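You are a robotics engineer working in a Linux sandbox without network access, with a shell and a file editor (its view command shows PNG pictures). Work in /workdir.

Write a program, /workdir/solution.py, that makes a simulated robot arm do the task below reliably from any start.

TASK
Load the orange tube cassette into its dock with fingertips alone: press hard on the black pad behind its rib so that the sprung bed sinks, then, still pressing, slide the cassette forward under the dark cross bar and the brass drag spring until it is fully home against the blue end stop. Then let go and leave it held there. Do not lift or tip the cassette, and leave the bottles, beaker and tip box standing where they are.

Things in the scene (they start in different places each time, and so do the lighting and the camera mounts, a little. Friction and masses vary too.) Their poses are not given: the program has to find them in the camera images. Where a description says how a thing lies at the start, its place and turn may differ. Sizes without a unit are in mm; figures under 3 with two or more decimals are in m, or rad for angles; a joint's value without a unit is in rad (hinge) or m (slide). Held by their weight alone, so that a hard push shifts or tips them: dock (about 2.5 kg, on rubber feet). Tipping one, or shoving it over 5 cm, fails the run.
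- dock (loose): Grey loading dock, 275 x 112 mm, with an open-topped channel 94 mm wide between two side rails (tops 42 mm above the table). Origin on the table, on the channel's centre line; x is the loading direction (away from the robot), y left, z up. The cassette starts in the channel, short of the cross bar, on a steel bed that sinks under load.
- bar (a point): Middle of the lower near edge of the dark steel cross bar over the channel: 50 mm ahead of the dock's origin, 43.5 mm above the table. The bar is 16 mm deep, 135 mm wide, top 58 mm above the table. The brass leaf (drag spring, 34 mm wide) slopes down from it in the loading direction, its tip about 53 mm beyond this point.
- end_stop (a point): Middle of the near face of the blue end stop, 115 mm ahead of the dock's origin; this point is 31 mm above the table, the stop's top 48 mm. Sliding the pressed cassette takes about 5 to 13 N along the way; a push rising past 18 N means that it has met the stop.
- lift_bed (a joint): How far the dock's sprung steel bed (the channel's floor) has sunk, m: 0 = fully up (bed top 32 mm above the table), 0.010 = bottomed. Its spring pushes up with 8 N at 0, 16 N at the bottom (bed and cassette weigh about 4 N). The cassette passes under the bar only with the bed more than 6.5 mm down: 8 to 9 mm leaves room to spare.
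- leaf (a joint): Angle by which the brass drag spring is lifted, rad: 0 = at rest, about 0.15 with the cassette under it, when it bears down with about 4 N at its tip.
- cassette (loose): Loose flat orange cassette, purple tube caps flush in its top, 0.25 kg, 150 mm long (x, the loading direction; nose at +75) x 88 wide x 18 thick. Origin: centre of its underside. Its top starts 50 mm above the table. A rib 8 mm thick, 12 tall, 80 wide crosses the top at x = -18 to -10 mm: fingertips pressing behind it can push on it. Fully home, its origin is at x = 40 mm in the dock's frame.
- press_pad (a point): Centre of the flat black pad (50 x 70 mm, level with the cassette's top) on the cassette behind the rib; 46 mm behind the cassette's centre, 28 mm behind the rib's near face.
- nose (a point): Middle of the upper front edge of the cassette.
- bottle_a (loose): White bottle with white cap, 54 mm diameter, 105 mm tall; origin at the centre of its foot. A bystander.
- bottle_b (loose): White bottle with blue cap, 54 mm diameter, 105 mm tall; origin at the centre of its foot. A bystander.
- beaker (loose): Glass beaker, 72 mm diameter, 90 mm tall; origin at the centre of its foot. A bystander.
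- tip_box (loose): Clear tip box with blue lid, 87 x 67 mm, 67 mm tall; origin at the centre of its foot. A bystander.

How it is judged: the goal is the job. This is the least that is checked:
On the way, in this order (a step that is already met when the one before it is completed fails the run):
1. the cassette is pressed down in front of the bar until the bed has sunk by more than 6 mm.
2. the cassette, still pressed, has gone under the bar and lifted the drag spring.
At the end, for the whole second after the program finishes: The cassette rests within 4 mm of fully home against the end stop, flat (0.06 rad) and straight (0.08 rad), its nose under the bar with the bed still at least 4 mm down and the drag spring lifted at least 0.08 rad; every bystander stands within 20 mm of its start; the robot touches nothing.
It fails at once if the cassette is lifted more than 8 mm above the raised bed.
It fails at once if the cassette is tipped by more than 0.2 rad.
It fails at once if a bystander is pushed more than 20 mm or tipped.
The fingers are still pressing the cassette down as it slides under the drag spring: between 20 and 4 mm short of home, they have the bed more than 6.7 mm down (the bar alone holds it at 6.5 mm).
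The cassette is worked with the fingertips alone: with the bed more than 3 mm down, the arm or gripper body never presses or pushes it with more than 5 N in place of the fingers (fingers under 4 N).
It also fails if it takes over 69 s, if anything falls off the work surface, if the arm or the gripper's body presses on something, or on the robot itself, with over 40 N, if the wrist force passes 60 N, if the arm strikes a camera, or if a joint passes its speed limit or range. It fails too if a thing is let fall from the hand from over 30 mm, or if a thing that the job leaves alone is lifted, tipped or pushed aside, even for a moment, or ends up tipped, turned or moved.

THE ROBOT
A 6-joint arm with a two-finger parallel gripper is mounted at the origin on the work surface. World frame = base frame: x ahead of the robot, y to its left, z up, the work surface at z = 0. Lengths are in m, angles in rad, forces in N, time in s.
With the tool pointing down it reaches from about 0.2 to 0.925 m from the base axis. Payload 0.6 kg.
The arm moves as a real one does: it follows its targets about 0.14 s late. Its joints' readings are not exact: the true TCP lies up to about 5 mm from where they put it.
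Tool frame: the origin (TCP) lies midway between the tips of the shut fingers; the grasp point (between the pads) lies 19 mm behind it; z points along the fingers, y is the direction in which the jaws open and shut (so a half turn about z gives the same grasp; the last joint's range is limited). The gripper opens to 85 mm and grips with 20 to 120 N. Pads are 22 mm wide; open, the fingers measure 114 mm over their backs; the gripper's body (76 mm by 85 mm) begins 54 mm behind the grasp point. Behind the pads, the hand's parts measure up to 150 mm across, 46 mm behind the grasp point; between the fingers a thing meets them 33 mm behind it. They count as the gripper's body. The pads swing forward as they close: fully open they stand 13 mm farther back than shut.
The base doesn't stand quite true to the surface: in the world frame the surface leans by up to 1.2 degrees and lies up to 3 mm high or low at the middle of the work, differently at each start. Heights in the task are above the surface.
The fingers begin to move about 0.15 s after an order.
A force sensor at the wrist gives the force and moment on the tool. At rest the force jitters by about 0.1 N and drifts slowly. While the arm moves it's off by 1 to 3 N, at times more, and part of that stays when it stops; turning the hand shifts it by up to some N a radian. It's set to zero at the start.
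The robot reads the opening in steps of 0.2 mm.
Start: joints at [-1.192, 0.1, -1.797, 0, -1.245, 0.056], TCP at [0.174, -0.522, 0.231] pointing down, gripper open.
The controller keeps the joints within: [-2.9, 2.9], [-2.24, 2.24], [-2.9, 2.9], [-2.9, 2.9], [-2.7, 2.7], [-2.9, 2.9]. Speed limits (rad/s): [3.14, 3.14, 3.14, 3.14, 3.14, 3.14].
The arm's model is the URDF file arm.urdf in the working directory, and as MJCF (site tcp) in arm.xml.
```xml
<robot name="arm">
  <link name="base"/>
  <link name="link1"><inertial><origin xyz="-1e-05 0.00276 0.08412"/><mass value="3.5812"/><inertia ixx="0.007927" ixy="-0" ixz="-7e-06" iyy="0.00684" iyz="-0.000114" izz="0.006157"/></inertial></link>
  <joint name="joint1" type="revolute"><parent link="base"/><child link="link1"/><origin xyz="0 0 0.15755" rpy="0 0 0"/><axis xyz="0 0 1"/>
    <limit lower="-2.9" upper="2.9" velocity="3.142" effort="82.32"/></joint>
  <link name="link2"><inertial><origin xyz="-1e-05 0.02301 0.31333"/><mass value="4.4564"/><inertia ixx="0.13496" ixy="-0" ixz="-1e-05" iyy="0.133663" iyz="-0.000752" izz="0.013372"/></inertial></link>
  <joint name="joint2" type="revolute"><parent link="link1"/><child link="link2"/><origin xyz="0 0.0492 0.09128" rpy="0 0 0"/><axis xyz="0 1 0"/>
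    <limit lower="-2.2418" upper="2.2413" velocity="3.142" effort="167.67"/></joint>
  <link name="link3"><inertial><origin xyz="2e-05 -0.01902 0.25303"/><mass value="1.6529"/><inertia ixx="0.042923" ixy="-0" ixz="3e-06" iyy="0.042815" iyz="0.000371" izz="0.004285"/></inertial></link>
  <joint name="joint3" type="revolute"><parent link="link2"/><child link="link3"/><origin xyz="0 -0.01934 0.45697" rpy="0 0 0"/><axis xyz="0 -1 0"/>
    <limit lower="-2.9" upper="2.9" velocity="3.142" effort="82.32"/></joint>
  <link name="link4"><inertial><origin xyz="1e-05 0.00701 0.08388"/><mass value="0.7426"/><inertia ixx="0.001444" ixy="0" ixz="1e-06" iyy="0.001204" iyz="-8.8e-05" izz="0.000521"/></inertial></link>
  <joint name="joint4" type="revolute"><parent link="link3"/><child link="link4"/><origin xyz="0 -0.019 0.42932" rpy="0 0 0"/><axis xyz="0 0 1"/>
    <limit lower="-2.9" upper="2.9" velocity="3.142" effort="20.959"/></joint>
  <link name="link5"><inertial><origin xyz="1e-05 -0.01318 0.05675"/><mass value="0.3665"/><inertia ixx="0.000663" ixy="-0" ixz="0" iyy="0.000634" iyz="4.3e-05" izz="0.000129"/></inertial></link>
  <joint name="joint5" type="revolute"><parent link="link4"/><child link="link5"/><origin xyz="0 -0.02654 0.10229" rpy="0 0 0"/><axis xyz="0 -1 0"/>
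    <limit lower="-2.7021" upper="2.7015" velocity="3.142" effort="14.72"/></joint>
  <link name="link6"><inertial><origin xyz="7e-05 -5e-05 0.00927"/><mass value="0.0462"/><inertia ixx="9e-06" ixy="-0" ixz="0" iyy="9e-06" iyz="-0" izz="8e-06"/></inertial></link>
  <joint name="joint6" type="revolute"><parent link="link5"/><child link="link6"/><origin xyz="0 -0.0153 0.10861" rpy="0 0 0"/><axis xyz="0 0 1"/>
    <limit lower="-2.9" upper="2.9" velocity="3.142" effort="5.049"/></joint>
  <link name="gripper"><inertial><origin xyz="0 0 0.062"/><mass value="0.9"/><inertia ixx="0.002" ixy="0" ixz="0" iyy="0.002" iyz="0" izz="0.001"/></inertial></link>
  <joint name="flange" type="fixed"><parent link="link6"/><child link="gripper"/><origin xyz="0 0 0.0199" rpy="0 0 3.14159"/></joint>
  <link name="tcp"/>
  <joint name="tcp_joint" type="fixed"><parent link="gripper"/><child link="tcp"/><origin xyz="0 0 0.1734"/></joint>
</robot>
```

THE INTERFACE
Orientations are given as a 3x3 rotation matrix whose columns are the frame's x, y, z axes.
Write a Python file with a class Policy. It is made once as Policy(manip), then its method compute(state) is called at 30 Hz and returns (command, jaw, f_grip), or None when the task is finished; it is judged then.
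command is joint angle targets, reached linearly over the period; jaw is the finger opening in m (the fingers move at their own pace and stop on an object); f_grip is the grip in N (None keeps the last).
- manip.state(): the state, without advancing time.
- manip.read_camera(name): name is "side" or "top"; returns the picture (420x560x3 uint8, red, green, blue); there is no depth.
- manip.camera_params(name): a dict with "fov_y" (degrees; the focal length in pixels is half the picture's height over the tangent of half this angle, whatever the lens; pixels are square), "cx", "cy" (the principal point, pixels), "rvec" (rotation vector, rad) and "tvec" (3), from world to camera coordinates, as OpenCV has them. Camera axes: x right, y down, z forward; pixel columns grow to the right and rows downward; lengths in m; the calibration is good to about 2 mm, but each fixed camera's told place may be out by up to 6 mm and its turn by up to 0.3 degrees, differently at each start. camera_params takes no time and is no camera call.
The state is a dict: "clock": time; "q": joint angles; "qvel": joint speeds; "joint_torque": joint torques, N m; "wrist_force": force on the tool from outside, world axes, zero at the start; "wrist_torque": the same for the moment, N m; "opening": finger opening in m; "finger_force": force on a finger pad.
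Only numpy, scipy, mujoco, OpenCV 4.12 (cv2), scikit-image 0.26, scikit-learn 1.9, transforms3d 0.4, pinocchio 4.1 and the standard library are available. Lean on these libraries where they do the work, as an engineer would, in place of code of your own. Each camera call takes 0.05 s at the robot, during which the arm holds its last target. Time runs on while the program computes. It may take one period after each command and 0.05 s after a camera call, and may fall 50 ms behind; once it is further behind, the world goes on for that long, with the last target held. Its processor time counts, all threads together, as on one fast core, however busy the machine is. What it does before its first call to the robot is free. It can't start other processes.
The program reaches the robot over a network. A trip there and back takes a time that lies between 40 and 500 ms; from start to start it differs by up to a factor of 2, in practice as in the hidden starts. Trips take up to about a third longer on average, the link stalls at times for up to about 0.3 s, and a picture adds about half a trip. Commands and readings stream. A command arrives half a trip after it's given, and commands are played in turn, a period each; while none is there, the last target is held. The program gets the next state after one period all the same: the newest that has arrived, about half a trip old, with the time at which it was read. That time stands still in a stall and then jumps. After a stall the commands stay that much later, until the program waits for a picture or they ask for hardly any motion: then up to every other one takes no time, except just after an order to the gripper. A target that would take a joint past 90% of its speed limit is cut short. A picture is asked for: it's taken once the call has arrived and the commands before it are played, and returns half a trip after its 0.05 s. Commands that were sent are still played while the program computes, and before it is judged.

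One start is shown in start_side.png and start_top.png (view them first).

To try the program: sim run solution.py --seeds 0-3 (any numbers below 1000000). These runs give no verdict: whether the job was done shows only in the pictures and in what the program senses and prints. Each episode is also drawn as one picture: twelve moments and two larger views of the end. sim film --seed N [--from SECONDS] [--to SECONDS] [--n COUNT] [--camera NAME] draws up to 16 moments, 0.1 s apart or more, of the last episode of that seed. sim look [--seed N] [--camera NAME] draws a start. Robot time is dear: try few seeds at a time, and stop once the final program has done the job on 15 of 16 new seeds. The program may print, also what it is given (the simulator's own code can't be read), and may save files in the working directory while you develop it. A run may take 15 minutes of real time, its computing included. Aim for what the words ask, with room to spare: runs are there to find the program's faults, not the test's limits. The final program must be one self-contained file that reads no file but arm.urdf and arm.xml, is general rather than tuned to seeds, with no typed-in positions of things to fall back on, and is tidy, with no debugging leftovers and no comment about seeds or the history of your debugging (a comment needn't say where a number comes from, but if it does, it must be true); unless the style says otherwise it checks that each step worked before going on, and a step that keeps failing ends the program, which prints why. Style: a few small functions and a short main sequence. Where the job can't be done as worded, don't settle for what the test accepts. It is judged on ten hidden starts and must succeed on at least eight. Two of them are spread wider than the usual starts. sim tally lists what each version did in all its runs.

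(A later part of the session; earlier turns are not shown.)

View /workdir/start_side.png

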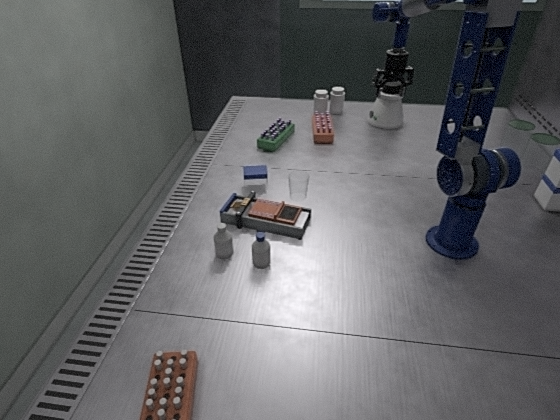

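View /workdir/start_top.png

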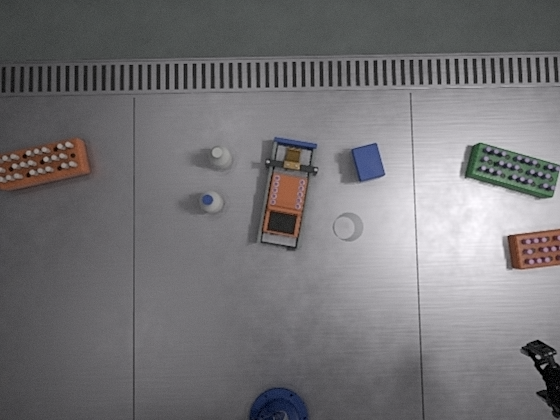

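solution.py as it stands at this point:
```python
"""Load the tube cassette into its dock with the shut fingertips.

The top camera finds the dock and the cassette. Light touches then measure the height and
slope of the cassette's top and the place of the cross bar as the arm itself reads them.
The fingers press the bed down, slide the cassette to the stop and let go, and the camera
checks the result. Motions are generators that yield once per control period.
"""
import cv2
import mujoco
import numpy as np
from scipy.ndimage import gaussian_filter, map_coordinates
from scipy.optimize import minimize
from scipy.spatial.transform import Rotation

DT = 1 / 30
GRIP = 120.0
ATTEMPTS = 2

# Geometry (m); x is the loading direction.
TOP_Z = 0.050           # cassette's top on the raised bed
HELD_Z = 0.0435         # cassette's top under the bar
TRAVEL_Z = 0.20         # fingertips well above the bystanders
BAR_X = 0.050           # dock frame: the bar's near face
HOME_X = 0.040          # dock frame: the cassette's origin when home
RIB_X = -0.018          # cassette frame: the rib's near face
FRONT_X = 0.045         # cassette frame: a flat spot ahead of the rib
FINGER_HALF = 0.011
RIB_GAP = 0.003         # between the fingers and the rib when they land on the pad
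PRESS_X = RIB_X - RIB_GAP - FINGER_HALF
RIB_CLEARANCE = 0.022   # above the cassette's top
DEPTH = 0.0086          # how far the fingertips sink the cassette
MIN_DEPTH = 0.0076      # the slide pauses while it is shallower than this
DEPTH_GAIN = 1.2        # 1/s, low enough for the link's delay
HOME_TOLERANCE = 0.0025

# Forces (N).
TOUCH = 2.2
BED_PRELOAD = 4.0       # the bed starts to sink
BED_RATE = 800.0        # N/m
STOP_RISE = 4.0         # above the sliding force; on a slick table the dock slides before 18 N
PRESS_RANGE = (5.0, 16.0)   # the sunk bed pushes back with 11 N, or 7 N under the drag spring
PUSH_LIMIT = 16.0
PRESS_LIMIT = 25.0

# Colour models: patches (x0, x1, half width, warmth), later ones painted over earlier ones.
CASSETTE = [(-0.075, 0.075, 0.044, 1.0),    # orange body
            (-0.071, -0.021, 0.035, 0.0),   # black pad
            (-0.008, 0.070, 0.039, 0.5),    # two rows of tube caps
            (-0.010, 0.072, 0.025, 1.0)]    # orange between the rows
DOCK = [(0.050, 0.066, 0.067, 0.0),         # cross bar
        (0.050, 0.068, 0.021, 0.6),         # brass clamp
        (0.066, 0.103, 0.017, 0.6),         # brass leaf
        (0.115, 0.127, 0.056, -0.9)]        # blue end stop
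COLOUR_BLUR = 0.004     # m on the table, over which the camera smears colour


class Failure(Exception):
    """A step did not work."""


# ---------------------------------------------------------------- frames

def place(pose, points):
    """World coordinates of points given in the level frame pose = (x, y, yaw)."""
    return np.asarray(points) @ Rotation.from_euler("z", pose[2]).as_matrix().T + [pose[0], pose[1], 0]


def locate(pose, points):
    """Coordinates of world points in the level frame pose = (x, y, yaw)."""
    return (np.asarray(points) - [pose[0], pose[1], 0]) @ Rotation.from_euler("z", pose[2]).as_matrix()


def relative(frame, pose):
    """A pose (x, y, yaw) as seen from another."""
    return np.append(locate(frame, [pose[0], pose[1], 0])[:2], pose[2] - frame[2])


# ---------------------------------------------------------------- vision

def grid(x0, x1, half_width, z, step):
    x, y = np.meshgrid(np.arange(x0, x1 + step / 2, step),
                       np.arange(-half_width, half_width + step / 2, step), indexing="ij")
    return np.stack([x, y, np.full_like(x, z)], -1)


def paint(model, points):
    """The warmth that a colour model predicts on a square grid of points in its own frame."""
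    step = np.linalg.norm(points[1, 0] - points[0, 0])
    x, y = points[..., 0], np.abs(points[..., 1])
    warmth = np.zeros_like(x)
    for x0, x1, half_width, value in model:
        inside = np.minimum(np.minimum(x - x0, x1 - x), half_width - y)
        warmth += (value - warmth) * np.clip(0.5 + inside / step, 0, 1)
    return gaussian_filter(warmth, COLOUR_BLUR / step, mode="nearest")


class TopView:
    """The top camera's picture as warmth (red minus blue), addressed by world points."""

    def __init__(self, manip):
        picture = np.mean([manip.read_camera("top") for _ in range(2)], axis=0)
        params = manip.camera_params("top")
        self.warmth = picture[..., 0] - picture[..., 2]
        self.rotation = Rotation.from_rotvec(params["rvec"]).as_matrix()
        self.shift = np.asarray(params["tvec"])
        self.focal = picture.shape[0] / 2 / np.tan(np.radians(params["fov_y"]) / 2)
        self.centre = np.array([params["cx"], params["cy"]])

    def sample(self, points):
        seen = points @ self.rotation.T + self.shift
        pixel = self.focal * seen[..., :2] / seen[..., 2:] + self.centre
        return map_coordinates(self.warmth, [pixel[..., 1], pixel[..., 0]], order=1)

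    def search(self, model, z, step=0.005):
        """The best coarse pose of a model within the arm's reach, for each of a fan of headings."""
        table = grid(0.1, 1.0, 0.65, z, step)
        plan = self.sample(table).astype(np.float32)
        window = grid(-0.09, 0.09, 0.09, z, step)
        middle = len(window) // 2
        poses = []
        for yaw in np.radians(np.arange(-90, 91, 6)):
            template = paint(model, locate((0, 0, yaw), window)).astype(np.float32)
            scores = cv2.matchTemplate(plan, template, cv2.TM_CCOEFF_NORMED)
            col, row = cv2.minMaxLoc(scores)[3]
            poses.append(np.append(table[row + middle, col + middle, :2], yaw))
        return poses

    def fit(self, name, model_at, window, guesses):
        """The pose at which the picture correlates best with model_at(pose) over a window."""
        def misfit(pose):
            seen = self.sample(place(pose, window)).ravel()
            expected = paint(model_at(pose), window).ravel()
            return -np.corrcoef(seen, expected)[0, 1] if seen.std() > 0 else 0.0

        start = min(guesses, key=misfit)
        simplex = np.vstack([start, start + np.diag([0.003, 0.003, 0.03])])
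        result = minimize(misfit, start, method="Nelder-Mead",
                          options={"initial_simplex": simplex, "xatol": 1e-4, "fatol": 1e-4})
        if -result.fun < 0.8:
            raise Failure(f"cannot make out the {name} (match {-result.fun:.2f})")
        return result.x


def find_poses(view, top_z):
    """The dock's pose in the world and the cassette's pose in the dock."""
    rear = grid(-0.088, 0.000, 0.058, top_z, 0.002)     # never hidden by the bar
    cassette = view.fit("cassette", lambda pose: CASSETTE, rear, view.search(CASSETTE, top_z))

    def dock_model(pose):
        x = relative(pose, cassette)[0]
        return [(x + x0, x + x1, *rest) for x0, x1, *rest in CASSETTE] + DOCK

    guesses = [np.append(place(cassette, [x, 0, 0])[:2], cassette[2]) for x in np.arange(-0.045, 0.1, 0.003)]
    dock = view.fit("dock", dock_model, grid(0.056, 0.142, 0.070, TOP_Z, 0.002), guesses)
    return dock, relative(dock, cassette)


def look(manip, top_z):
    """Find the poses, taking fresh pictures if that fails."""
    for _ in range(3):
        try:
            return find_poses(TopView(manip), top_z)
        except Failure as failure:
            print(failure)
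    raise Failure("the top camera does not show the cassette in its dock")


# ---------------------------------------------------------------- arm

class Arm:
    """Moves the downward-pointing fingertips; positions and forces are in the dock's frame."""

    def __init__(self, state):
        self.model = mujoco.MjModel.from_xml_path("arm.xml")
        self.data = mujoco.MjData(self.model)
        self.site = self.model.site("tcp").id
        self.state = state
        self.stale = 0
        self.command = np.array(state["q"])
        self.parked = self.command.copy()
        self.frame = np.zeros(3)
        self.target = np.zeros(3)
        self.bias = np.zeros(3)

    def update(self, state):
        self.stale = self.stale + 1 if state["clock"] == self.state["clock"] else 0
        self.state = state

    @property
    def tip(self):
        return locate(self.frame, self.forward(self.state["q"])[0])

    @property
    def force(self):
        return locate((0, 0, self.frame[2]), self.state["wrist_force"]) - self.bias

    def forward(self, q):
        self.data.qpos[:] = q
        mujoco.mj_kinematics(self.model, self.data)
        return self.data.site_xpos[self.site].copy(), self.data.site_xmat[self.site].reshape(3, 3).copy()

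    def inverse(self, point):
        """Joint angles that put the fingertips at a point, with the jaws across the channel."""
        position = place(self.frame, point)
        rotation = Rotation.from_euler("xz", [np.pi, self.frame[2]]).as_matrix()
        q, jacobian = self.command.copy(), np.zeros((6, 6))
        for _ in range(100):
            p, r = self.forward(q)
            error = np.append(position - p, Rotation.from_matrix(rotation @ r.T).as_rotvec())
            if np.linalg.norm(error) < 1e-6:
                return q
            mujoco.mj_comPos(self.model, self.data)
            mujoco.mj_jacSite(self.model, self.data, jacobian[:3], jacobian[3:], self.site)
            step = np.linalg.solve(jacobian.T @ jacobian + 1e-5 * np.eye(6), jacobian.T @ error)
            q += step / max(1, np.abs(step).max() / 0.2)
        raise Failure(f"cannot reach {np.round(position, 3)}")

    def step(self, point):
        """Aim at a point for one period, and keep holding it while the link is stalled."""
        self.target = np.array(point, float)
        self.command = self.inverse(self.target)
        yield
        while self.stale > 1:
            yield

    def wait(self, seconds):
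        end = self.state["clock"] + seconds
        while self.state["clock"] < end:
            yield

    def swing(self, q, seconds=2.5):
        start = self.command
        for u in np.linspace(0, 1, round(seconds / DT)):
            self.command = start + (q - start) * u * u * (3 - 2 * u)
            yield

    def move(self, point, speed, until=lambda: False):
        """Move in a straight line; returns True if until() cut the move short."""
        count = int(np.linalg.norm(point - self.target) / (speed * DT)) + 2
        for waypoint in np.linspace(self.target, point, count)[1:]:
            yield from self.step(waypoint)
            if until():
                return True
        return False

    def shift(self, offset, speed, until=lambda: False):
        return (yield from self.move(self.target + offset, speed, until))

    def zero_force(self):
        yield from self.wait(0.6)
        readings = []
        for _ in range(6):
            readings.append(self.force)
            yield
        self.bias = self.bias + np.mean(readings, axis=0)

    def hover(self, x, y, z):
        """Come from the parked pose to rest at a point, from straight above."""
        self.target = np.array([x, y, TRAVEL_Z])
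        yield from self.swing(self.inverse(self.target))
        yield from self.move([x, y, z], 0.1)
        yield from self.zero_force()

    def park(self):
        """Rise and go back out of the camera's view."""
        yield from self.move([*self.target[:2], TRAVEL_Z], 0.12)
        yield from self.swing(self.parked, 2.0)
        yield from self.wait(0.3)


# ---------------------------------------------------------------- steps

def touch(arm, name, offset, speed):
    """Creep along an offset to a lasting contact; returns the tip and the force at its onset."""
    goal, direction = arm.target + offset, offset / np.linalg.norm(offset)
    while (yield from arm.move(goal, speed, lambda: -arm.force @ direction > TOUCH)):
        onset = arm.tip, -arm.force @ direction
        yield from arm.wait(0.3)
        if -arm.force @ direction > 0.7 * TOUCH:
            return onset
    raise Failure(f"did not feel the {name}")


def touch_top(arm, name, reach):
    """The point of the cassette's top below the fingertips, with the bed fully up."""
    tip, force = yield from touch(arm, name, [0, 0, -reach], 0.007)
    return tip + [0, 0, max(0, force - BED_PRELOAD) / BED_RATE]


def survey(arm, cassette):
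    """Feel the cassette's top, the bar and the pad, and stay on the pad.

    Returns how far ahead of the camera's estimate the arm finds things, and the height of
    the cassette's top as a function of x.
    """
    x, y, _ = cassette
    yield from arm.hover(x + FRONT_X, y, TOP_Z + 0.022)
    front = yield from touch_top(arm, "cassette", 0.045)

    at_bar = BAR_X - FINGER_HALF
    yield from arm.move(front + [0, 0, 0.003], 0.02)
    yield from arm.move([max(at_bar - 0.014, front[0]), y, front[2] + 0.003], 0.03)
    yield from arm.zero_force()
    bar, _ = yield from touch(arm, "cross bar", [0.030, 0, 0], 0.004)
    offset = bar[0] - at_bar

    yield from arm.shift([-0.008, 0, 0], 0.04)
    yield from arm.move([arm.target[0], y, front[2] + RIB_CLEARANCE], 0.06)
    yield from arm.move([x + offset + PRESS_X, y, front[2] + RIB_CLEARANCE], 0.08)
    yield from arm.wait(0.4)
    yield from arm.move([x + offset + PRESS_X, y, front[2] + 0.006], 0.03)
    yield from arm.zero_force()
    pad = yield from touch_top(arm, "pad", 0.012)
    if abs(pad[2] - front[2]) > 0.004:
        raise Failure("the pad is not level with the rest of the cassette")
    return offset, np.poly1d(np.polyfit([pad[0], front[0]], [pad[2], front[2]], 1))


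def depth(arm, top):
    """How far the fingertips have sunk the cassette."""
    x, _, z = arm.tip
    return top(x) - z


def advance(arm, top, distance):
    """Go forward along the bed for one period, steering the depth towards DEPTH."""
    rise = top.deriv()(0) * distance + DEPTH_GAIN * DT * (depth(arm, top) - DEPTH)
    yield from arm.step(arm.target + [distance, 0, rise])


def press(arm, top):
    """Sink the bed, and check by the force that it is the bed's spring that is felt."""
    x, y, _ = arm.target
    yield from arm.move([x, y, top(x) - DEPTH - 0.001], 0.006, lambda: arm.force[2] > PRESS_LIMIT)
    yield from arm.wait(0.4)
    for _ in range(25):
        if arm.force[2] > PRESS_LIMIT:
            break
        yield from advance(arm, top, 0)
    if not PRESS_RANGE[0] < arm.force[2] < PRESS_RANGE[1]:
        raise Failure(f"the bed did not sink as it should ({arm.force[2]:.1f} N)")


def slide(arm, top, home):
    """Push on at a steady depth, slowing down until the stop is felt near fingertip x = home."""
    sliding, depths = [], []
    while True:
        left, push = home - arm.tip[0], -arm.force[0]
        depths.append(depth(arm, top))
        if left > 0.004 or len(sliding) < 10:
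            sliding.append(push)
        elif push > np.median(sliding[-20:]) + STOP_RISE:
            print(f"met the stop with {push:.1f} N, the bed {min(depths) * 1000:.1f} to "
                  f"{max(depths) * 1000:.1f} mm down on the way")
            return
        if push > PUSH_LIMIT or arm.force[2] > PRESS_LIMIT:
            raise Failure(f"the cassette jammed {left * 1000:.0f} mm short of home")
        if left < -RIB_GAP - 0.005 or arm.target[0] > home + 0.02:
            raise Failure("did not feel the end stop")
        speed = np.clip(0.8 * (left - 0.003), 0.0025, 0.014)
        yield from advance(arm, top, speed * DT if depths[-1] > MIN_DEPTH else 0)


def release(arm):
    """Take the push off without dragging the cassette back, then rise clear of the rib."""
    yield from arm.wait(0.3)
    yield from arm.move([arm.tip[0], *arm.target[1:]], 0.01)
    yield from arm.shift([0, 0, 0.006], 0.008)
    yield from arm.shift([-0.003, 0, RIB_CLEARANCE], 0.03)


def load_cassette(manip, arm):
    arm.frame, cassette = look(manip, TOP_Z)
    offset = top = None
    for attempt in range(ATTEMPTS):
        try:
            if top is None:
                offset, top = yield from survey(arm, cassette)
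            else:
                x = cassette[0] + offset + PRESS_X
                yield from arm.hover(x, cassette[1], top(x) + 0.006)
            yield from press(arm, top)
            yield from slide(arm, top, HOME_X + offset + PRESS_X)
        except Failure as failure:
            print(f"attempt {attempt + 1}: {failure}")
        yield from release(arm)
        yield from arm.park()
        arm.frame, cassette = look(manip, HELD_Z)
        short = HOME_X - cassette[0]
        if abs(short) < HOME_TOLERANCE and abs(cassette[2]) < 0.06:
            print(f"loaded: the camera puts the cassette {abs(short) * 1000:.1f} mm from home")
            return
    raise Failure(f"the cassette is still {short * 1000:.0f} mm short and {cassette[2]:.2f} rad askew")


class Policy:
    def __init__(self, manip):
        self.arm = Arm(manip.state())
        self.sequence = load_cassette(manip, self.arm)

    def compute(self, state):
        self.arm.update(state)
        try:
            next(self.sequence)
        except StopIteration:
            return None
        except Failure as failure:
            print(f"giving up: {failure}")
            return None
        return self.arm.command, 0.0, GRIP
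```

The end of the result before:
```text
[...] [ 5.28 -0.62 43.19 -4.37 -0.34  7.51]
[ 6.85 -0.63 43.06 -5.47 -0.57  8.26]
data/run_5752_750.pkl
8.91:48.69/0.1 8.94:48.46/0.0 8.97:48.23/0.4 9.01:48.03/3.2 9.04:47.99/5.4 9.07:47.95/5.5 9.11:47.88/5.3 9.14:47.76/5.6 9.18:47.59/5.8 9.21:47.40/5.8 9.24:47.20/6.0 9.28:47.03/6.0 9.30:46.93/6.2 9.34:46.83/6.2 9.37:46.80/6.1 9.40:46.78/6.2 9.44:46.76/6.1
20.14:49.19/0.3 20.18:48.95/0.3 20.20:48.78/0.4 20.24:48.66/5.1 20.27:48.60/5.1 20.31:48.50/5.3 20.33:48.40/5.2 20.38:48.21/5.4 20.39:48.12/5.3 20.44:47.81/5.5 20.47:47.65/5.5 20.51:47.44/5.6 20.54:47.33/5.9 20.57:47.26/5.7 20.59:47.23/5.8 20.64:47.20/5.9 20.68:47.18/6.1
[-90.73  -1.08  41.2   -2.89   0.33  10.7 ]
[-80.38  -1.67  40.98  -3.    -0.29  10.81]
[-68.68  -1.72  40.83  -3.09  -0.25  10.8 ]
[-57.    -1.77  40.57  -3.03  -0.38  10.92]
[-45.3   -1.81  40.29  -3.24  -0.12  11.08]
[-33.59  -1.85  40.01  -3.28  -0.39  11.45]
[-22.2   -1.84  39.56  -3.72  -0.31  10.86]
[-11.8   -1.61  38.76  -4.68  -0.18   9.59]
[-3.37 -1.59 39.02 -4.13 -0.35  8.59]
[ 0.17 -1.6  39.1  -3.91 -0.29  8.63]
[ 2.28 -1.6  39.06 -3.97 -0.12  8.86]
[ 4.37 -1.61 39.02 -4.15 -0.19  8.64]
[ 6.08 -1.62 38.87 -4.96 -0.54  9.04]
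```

```bash
cd /workdir; python - <<'E'
s=open('solution.py').read()
def rep(a,b):
    global s
    assert s.count(a)==1,a
    s=s.replace(a,b)
a=s.index("def touch(arm");b=s.index("def survey(")
s=s[:a]+'''def touch(arm, name, reach, speed):
    """Creep along the vector reach to a lasting contact; returns where the contact began."""
    goal, direction = arm.target + reach, reach / np.linalg.norm(reach)
    path = [arm.tip]

    def felt():
        path.append(arm.tip)
        return -arm.force @ direction > TOUCH

    for _ in range(4):
        if not (yield from arm.move(goal, speed, felt)):
            break
        free, onset = path[-2:]
        yield from arm.wait(0.3)
        if -arm.force @ direction < 0.7 * TOUCH:
            continue
        if np.linalg.norm(onset - free) < 0.0006:
            return onset
        # A gap in the readings hid the onset: back off and come again.
        yield from arm.move(free - 0.002 * direction, 0.02)
        yield from arm.wait(0.5)
    raise Failure(f"did not feel the {name}")


'''+s[b:]
rep('touch_top(arm, "cassette", 0.045)','touch(arm, "cassette", [0, 0, -0.045], 0.007)')
rep('touch_top(arm, "pad", 0.012)','touch(arm, "pad", [0, 0, -0.012], 0.006)')
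rep('bar, _ = yield','bar = yield')
rep('''BED_PRELOAD = 4.0       # the bed starts to sink
BED_RATE = 800.0        # N/m
''','')
rep('TOUCH = 2.2\n','TOUCH = 2.2             # less than it takes to start the bed sinking\n')
rep("(5.0, 16.0)   # the sunk bed pushes back with 11 N, or 7 N under the drag spring","(5.0, 17.0)   # the sunk bed gives about 11 N, or 7 N under the drag spring")
open('solution.py','w').write(s)
E
rm data/run_*; cat solution.py logtail.py > logged.py && sim run logged.py --seeds 115; sed -n '/^# ---.* steps/,$p' solution.py
```

```text
seed 115: ran (42.11 s, 0.25 s of it while the program computed)
  peaks (forces smoothed over 0.04 s; joint_speed as a share of its limit): {'wrist_N': 13.92, 'joint_speed': 0.27}
  printed:
    look [ 0.5752 -0.075   0.3262] [-5.8293e+01 -1.5700e-01 -4.0000e-03]
    offset -2.9 slope -0.0080 z 47.9
    met the stop with 8.1 N, the bed 8.3 to 9.4 mm down on the way
    look [ 0.5753 -0.0759  0.3275] [ 4.1078e+01 -4.4900e-01 -7.0000e-03]
    loaded: the camera puts the cassette 1.1 mm from home
    5752_750 depth 8.3..9.4 stop at +1.2 push med 3.7 max 7.8, all max 9.2 Fz 7.9..12.4 Fy 1.0 bar 6.5
    dock moved [-0.235 -0.894  0.001]
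seed 115 drawn, picture: /workdir/pics/film_14_115.png
1 run
# ---------------------------------------------------------------- steps

def touch(arm, name, reach, speed):
    """Creep along the vector reach to a lasting contact; returns where the contact began."""
    goal, direction = arm.target + reach, reach / np.linalg.norm(reach)
    path = [arm.tip]

    def felt():
        path.append(arm.tip)
        return -arm.force @ direction > TOUCH

    for _ in range(4):
        if not (yield from arm.move(goal, speed, felt)):
            break
        free, onset = path[-2:]
        yield from arm.wait(0.3)
        if -arm.force @ direction < 0.7 * TOUCH:
            continue
        if np.linalg.norm(onset - free) < 0.0006:
            return onset
        # A gap in the readings hid the onset: back off and come again.
        yield from arm.move(free - 0.002 * direction, 0.02)
        yield from arm.wait(0.5)
    raise Failure(f"did not feel the {name}")


def survey(arm, cassette):
    """Feel the cassette's top, the bar and the pad, and stay on the pad.

    Returns how far ahead of the camera's estimate the arm finds things, and the height of
    the cassette's top as a function of x.
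    """
    x, y, _ = cassette
    yield from arm.hover(x + FRONT_X, y, TOP_Z + 0.022)
    front = yield from touch(arm, "cassette", [0, 0, -0.045], 0.007)

    at_bar = BAR_X - FINGER_HALF
    yield from arm.move(front + [0, 0, 0.003], 0.02)
    yield from arm.move([max(at_bar - 0.014, front[0]), y, front[2] + 0.003], 0.03)
    yield from arm.zero_force()
    bar = yield from touch(arm, "cross bar", [0.030, 0, 0], 0.004)
    offset = bar[0] - at_bar

    yield from arm.shift([-0.008, 0, 0], 0.04)
    yield from arm.move([arm.target[0], y, front[2] + RIB_CLEARANCE], 0.06)
    yield from arm.move([x + offset + PRESS_X, y, front[2] + RIB_CLEARANCE], 0.08)
    yield from arm.wait(0.4)
    yield from arm.move([x + offset + PRESS_X, y, front[2] + 0.006], 0.03)
    yield from arm.zero_force()
    pad = yield from touch(arm, "pad", [0, 0, -0.012], 0.006)
    if abs(pad[2] - front[2]) > 0.004:
        raise Failure("the pad is not level with the rest of the cassette")
    return offset, np.poly1d(np.polyfit([pad[0], front[0]], [pad[2], front[2]], 1))


def depth(arm, top):
    """How far the fingertips have sunk the cassette."""
    x, _, z = arm.tip
    return top(x) - z


def advance(arm, top, distance):
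    """Go forward along the bed for one period, steering the depth towards DEPTH."""
    rise = top.deriv()(0) * distance + DEPTH_GAIN * DT * (depth(arm, top) - DEPTH)
    yield from arm.step(arm.target + [distance, 0, rise])


def press(arm, top):
    """Sink the bed, and check by the force that it is the bed's spring that is felt."""
    x, y, _ = arm.target
    yield from arm.move([x, y, top(x) - DEPTH - 0.001], 0.006, lambda: arm.force[2] > PRESS_LIMIT)
    yield from arm.wait(0.4)
    for _ in range(25):
        if arm.force[2] > PRESS_LIMIT:
            break
        yield from advance(arm, top, 0)
    if not PRESS_RANGE[0] < arm.force[2] < PRESS_RANGE[1]:
        raise Failure(f"the bed did not sink as it should ({arm.force[2]:.1f} N)")


def slide(arm, top, home):
    """Push on at a steady depth, slowing down until the stop is felt near fingertip x = home."""
    sliding, depths = [], []
    while True:
        left, push = home - arm.tip[0], -arm.force[0]
        depths.append(depth(arm, top))
        if left > 0.004 or len(sliding) < 10:
            sliding.append(push)
        elif push > np.median(sliding[-20:]) + STOP_RISE:
            print(f"met the stop with {push:.1f} N, the bed {min(depths) * 1000:.1f} to "
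                  f"{max(depths) * 1000:.1f} mm down on the way")
            return
        if push > PUSH_LIMIT or arm.force[2] > PRESS_LIMIT:
            raise Failure(f"the cassette jammed {left * 1000:.0f} mm short of home")
        if left < -RIB_GAP - 0.005 or arm.target[0] > home + 0.02:
            raise Failure("did not feel the end stop")
        speed = np.clip(0.8 * (left - 0.003), 0.0025, 0.014)
        yield from advance(arm, top, speed * DT if depths[-1] > MIN_DEPTH else 0)


def release(arm):
    """Take the push off without dragging the cassette back, then rise clear of the rib."""
    yield from arm.wait(0.3)
    yield from arm.move([arm.tip[0], *arm.target[1:]], 0.01)
    yield from arm.shift([0, 0, 0.006], 0.008)
    yield from arm.shift([-0.003, 0, RIB_CLEARANCE], 0.03)


def load_cassette(manip, arm):
    arm.frame, cassette = look(manip, TOP_Z)
    offset = top = None
    for attempt in range(ATTEMPTS):
        try:
            if top is None:
                offset, top = yield from survey(arm, cassette)
            else:
                x = cassette[0] + offset + PRESS_X
                yield from arm.hover(x, cassette[1], top(x) + 0.006)
            yield from press(arm, top)
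            yield from slide(arm, top, HOME_X + offset + PRESS_X)
        except Failure as failure:
            print(f"attempt {attempt + 1}: {failure}")
        yield from release(arm)
        yield from arm.park()
        arm.frame, cassette = look(manip, HELD_Z)
        short = HOME_X - cassette[0]
        if abs(short) < HOME_TOLERANCE and abs(cassette[2]) < 0.06:
            print(f"loaded: the camera puts the cassette {abs(short) * 1000:.1f} mm from home")
            return
    raise Failure(f"the cassette is still {short * 1000:.0f} mm short and {cassette[2]:.2f} rad askew")


class Policy:
    def __init__(self, manip):
        self.arm = Arm(manip.state())
        self.sequence = load_cassette(manip, self.arm)

    def compute(self, state):
        self.arm.update(state)
        try:
            next(self.sequence)
        except StopIteration:
            return None
        except Failure as failure:
            print(f"giving up: {failure}")
            return None
        return self.arm.command, 0.0, GRIP
```

```bash
cd /workdir; sed -i 's/at_bar - 0.014/at_bar - 0.017/; s/\[0.030, 0, 0\], 0.004/[0.034, 0, 0], 0.004/' solution.py; sim run solution.py --seeds 2000-2003
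```

```text
seed 2000: ran (39.98 s, 0.23 s of it while the program computed)
  peaks (forces smoothed over 0.04 s; joint_speed as a share of its limit): {'wrist_N': 13.62, 'joint_speed': 0.33}
  printed:
    met the stop with 7.9 N, the bed 8.4 to 9.3 mm down on the way
    loaded: the camera puts the cassette 0.6 mm from home
seed 2001: ran (40.67 s, 0.28 s of it while the program computed)
  peaks (forces smoothed over 0.04 s; joint_speed as a share of its limit): {'wrist_N': 13.5, 'joint_speed': 0.28}
  printed:
    met the stop with 7.3 N, the bed 8.4 to 9.3 mm down on the way
    loaded: the camera puts the cassette 0.3 mm from home
seed 2002: ran (40.41 s, 0.24 s of it while the program computed)
  peaks (forces smoothed over 0.04 s; joint_speed as a share of its limit): {'wrist_N': 13.04, 'joint_speed': 0.33}
  printed:
    met the stop with 8.3 N, the bed 8.5 to 9.4 mm down on the way
    loaded: the camera puts the cassette 0.2 mm from home
seed 2003: ran (41.33 s, 0.28 s of it while the program computed)
  peaks (forces smoothed over 0.04 s; joint_speed as a share of its limit): {'wrist_N': 14.09, 'joint_speed': 0.39}
  printed:
    met the stop with 8.2 N, the bed 8.5 to 9.4 mm down on the way
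    loaded: the camera puts the cassette 1.6 mm from home
seed 2000 drawn, picture: /workdir/pics/film_18_2000.png
seed 2001 drawn, picture: /workdir/pics/film_18_2001.png
seed 2002 drawn, picture: /workdir/pics/film_18_2002.png
seed 2003 drawn, picture: /workdir/pics/film_18_2003.png
4 run
```

View /workdir/pics/film_18_2003.png

```bash
cd /workdir; sim run solution.py --seeds 2004-2009
```

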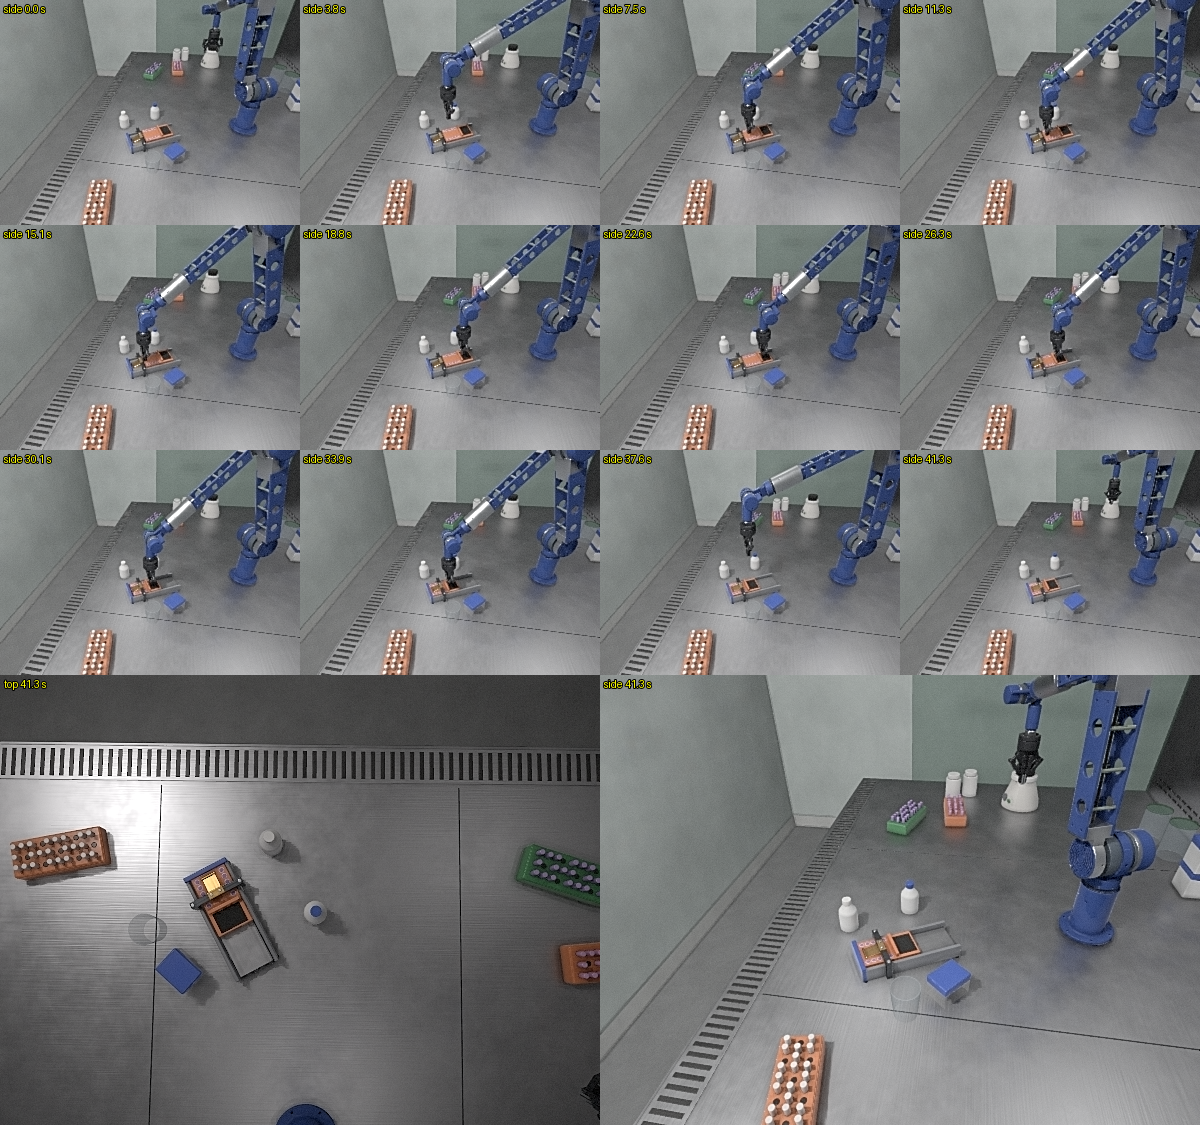

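```text
seed 2004: ran (40.25 s, 0.29 s of it while the program computed)
  peaks (forces smoothed over 0.04 s; joint_speed as a share of its limit): {'wrist_N': 12.52, 'joint_speed': 0.3}
  printed:
    met the stop with 7.7 N, the bed 8.5 to 9.4 mm down on the way
    loaded: the camera puts the cassette 0.5 mm from home
seed 2005: ran (42.28 s, 0.38 s of it while the program computed)
  peaks (forces smoothed over 0.04 s; joint_speed as a share of its limit): {'wrist_N': 13.69, 'joint_speed': 0.31}
  printed:
    met the stop with 8.8 N, the bed 8.6 to 9.4 mm down on the way
    loaded: the camera puts the cassette 0.5 mm from home
seed 2006: ran (40.21 s, 0.38 s of it while the program computed)
  peaks (forces smoothed over 0.04 s; joint_speed as a share of its limit): {'wrist_N': 13.12, 'joint_speed': 0.34}
  printed:
    met the stop with 8.2 N, the bed 8.5 to 9.3 mm down on the way
    loaded: the camera puts the cassette 0.9 mm from home
seed 2007: ran (41.45 s, 0.31 s of it while the program computed)
  peaks (forces smoothed over 0.04 s; joint_speed as a share of its limit): {'wrist_N': 14.0, 'joint_speed': 0.34}
  printed:
    met the stop with 7.6 N, the bed 8.3 to 9.4 mm down on the way
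    loaded: the camera puts the cassette 0.7 mm from home
seed 2008: ran (42.38 s, 0.26 s of it while the program computed)
  peaks (forces smoothed over 0.04 s; joint_speed as a share of its limit): {'wrist_N': 13.17, 'joint_speed': 0.34}
  printed:
    met the stop with 7.7 N, the bed 8.5 to 9.3 mm down on the way
    loaded: the camera puts the cassette 0.5 mm from home
seed 2009: ran (42.56 s, 0.23 s of it while the program computed)
  peaks (forces smoothed over 0.04 s; joint_speed as a share of its limit): {'wrist_N': 12.93, 'joint_speed': 0.28}
  printed:
    met the stop with 8.0 N, the bed 8.6 to 9.4 mm down on the way
    loaded: the camera puts the cassette 0.1 mm from home
seed 2004 drawn, picture: /workdir/pics/film_24_2004.png
seed 2005 drawn, picture: /workdir/pics/film_24_2005.png
seed 2006 drawn, picture: /workdir/pics/film_24_2006.png
seed 2007 drawn, picture: /workdir/pics/film_24_2007.png
seed 2008 drawn, picture: /workdir/pics/film_24_2008.png
seed 2009 drawn, picture: /workdir/pics/film_24_2009.png
6 run
```

```bash
cd /workdir; sim run solution.py --seeds 2010-2015; sim tally; python - <<'E'
import cv2,glob,numpy as np
o=[]
for s in range(2000,2016):
    im=cv2.imread(glob.glob('pics/film_*_%d.png'%s)[0])
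    a=cv2.resize(im[70:190,85:235],(225,180),interpolation=cv2.INTER_CUBIC); b=cv2.resize(im[520:640,985:1135],(225,180),interpolation=cv2.INTER_CUBIC)
    o.append(np.vstack([np.hstack([a,b]),im[675+120:675+330,75:525]]))
cv2.imwrite('/tmp/z.png',np.vstack([np.hstack(o[i:i+4]) for i in range(0,16,4)]))
E
```

View /tmp/z.png

```text
seed 2010: ran (42.99 s, 0.33 s of it while the program computed)
  peaks (forces smoothed over 0.04 s; joint_speed as a share of its limit): {'wrist_N': 13.62, 'joint_speed': 0.27}
  printed:
    met the stop with 8.3 N, the bed 8.6 to 9.3 mm down on the way
    loaded: the camera puts the cassette 0.2 mm from home
seed 2011: ran (40.0 s, 0.33 s of it while the program computed)
  peaks (forces smoothed over 0.04 s; joint_speed as a share of its limit): {'wrist_N': 13.63, 'joint_speed': 0.34}
  printed:
    met the stop with 7.9 N, the bed 8.4 to 9.4 mm down on the way
    loaded: the camera puts the cassette 0.7 mm from home
seed 2012: ran (40.59 s, 0.23 s of it while the program computed)
  peaks (forces smoothed over 0.04 s; joint_speed as a share of its limit): {'wrist_N': 12.9, 'joint_speed': 0.29}
  printed:
    met the stop with 7.9 N, the bed 8.5 to 9.4 mm down on the way
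    loaded: the camera puts the cassette 0.3 mm from home
seed 2013: ran (40.51 s, 0.25 s of it while the program computed)
  peaks (forces smoothed over 0.04 s; joint_speed as a share of its limit): {'wrist_N': 13.68, 'joint_speed': 0.24}
  printed:
    met the stop with 8.9 N, the bed 8.5 to 9.3 mm down on the way
    loaded: the camera puts the cassette 0.3 mm from home
seed 2014: ran (41.21 s, 0.28 s of it while the program computed)
  peaks (forces smoothed over 0.04 s; joint_speed as a share of its limit): {'wrist_N': 13.8, 'joint_speed': 0.31}
  printed:
    met the stop with 8.4 N, the bed 8.4 to 9.4 mm down on the way
    loaded: the camera puts the cassette 1.4 mm from home
seed 2015: ran (40.77 s, 0.26 s of it while the program computed)
  peaks (forces smoothed over 0.04 s; joint_speed as a share of its limit): {'wrist_N': 12.63, 'joint_speed': 0.29}
  printed:
    met the stop with 7.5 N, the bed 8.5 to 9.3 mm down on the way
    loaded: the camera puts the cassette 0.2 mm from home
seed 2010 drawn, picture: /workdir/pics/film_30_2010.png
seed 2011 drawn, picture: /workdir/pics/film_30_2011.png
seed 2012 drawn, picture: /workdir/pics/film_30_2012.png
seed 2013 drawn, picture: /workdir/pics/film_30_2013.png
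seed 2014 drawn, picture: /workdir/pics/film_30_2014.png
seed 2015 drawn, picture: /workdir/pics/film_30_2015.png
6 run
version 1, capture.py: 6 runs, on seeds 0-5; peak wrist force 0 N, highest fall 0 mm, largest shift of a thing to be left alone 0 mm
version 2, explore.py: 2 runs, on seeds 0-1; peak wrist force 33 N, highest fall 0 mm, largest shift of a thing to be left alone 0 mm
version 3, logged.py: 2 runs, on seeds 1-2; peak wrist force 14 N, highest fall 0 mm, largest shift of a thing to be left alone 0 mm
version 4, logged.py: 3 runs, on seeds 115-116,120; peak wrist force 14 N, highest fall 0 mm, largest shift of a thing to be left alone 0 mm
version 5, logged.py: 1 runs, on seeds 115; peak wrist force 14 N, highest fall 0 mm, largest shift of a thing to be left alone 0 mm
version 6, solution.py as it stands: 16 runs, on seeds 2000-2015; peak wrist force 14 N, highest fall 0 mm, largest shift of a thing to be left alone 0 mm
```

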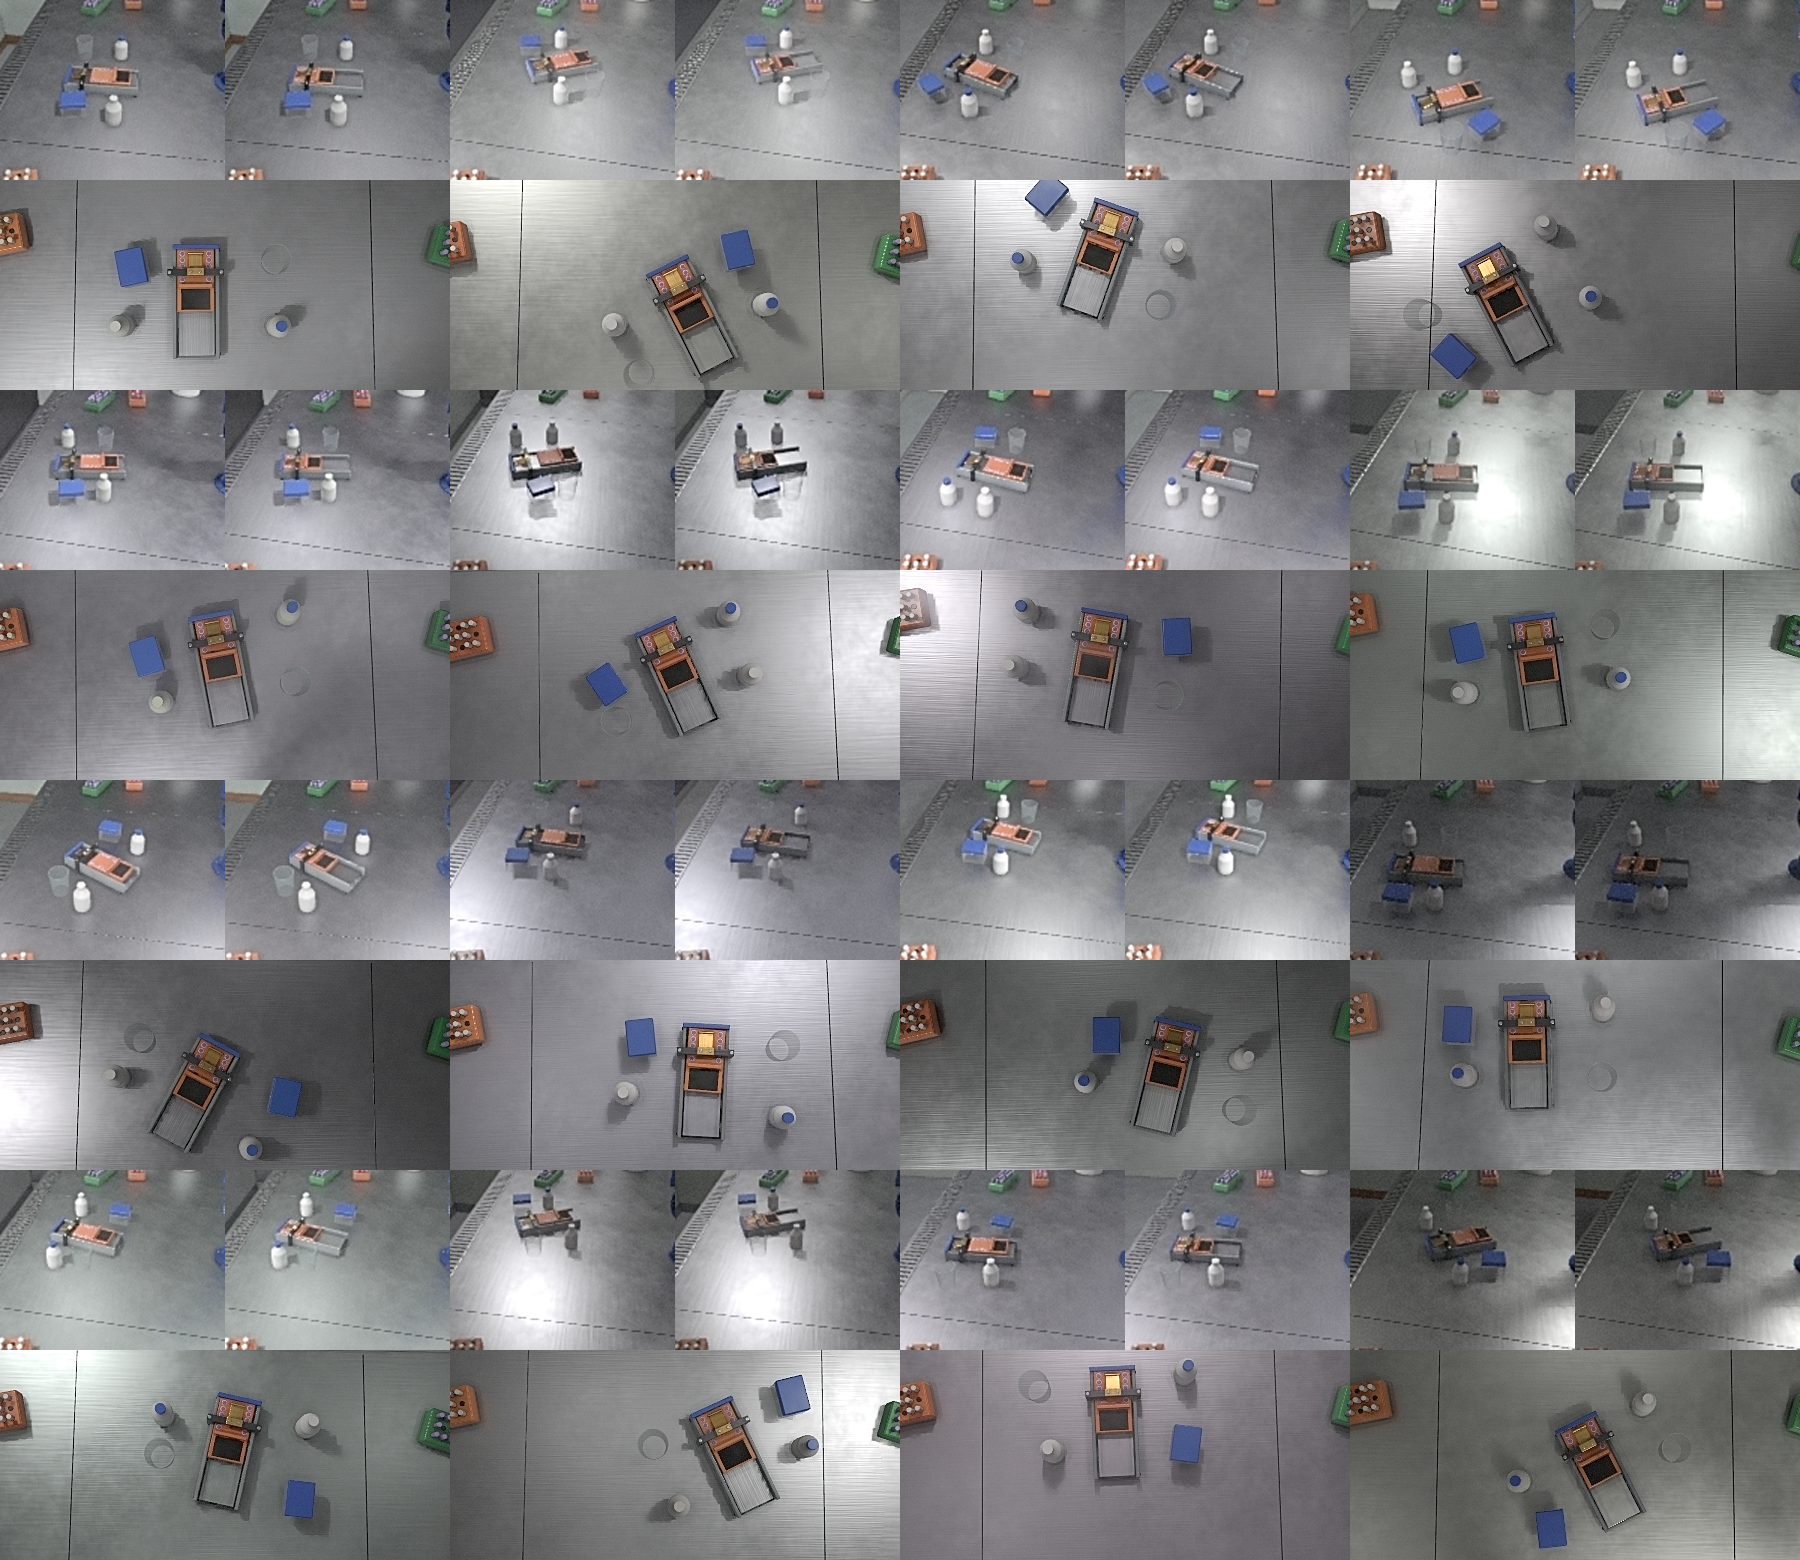

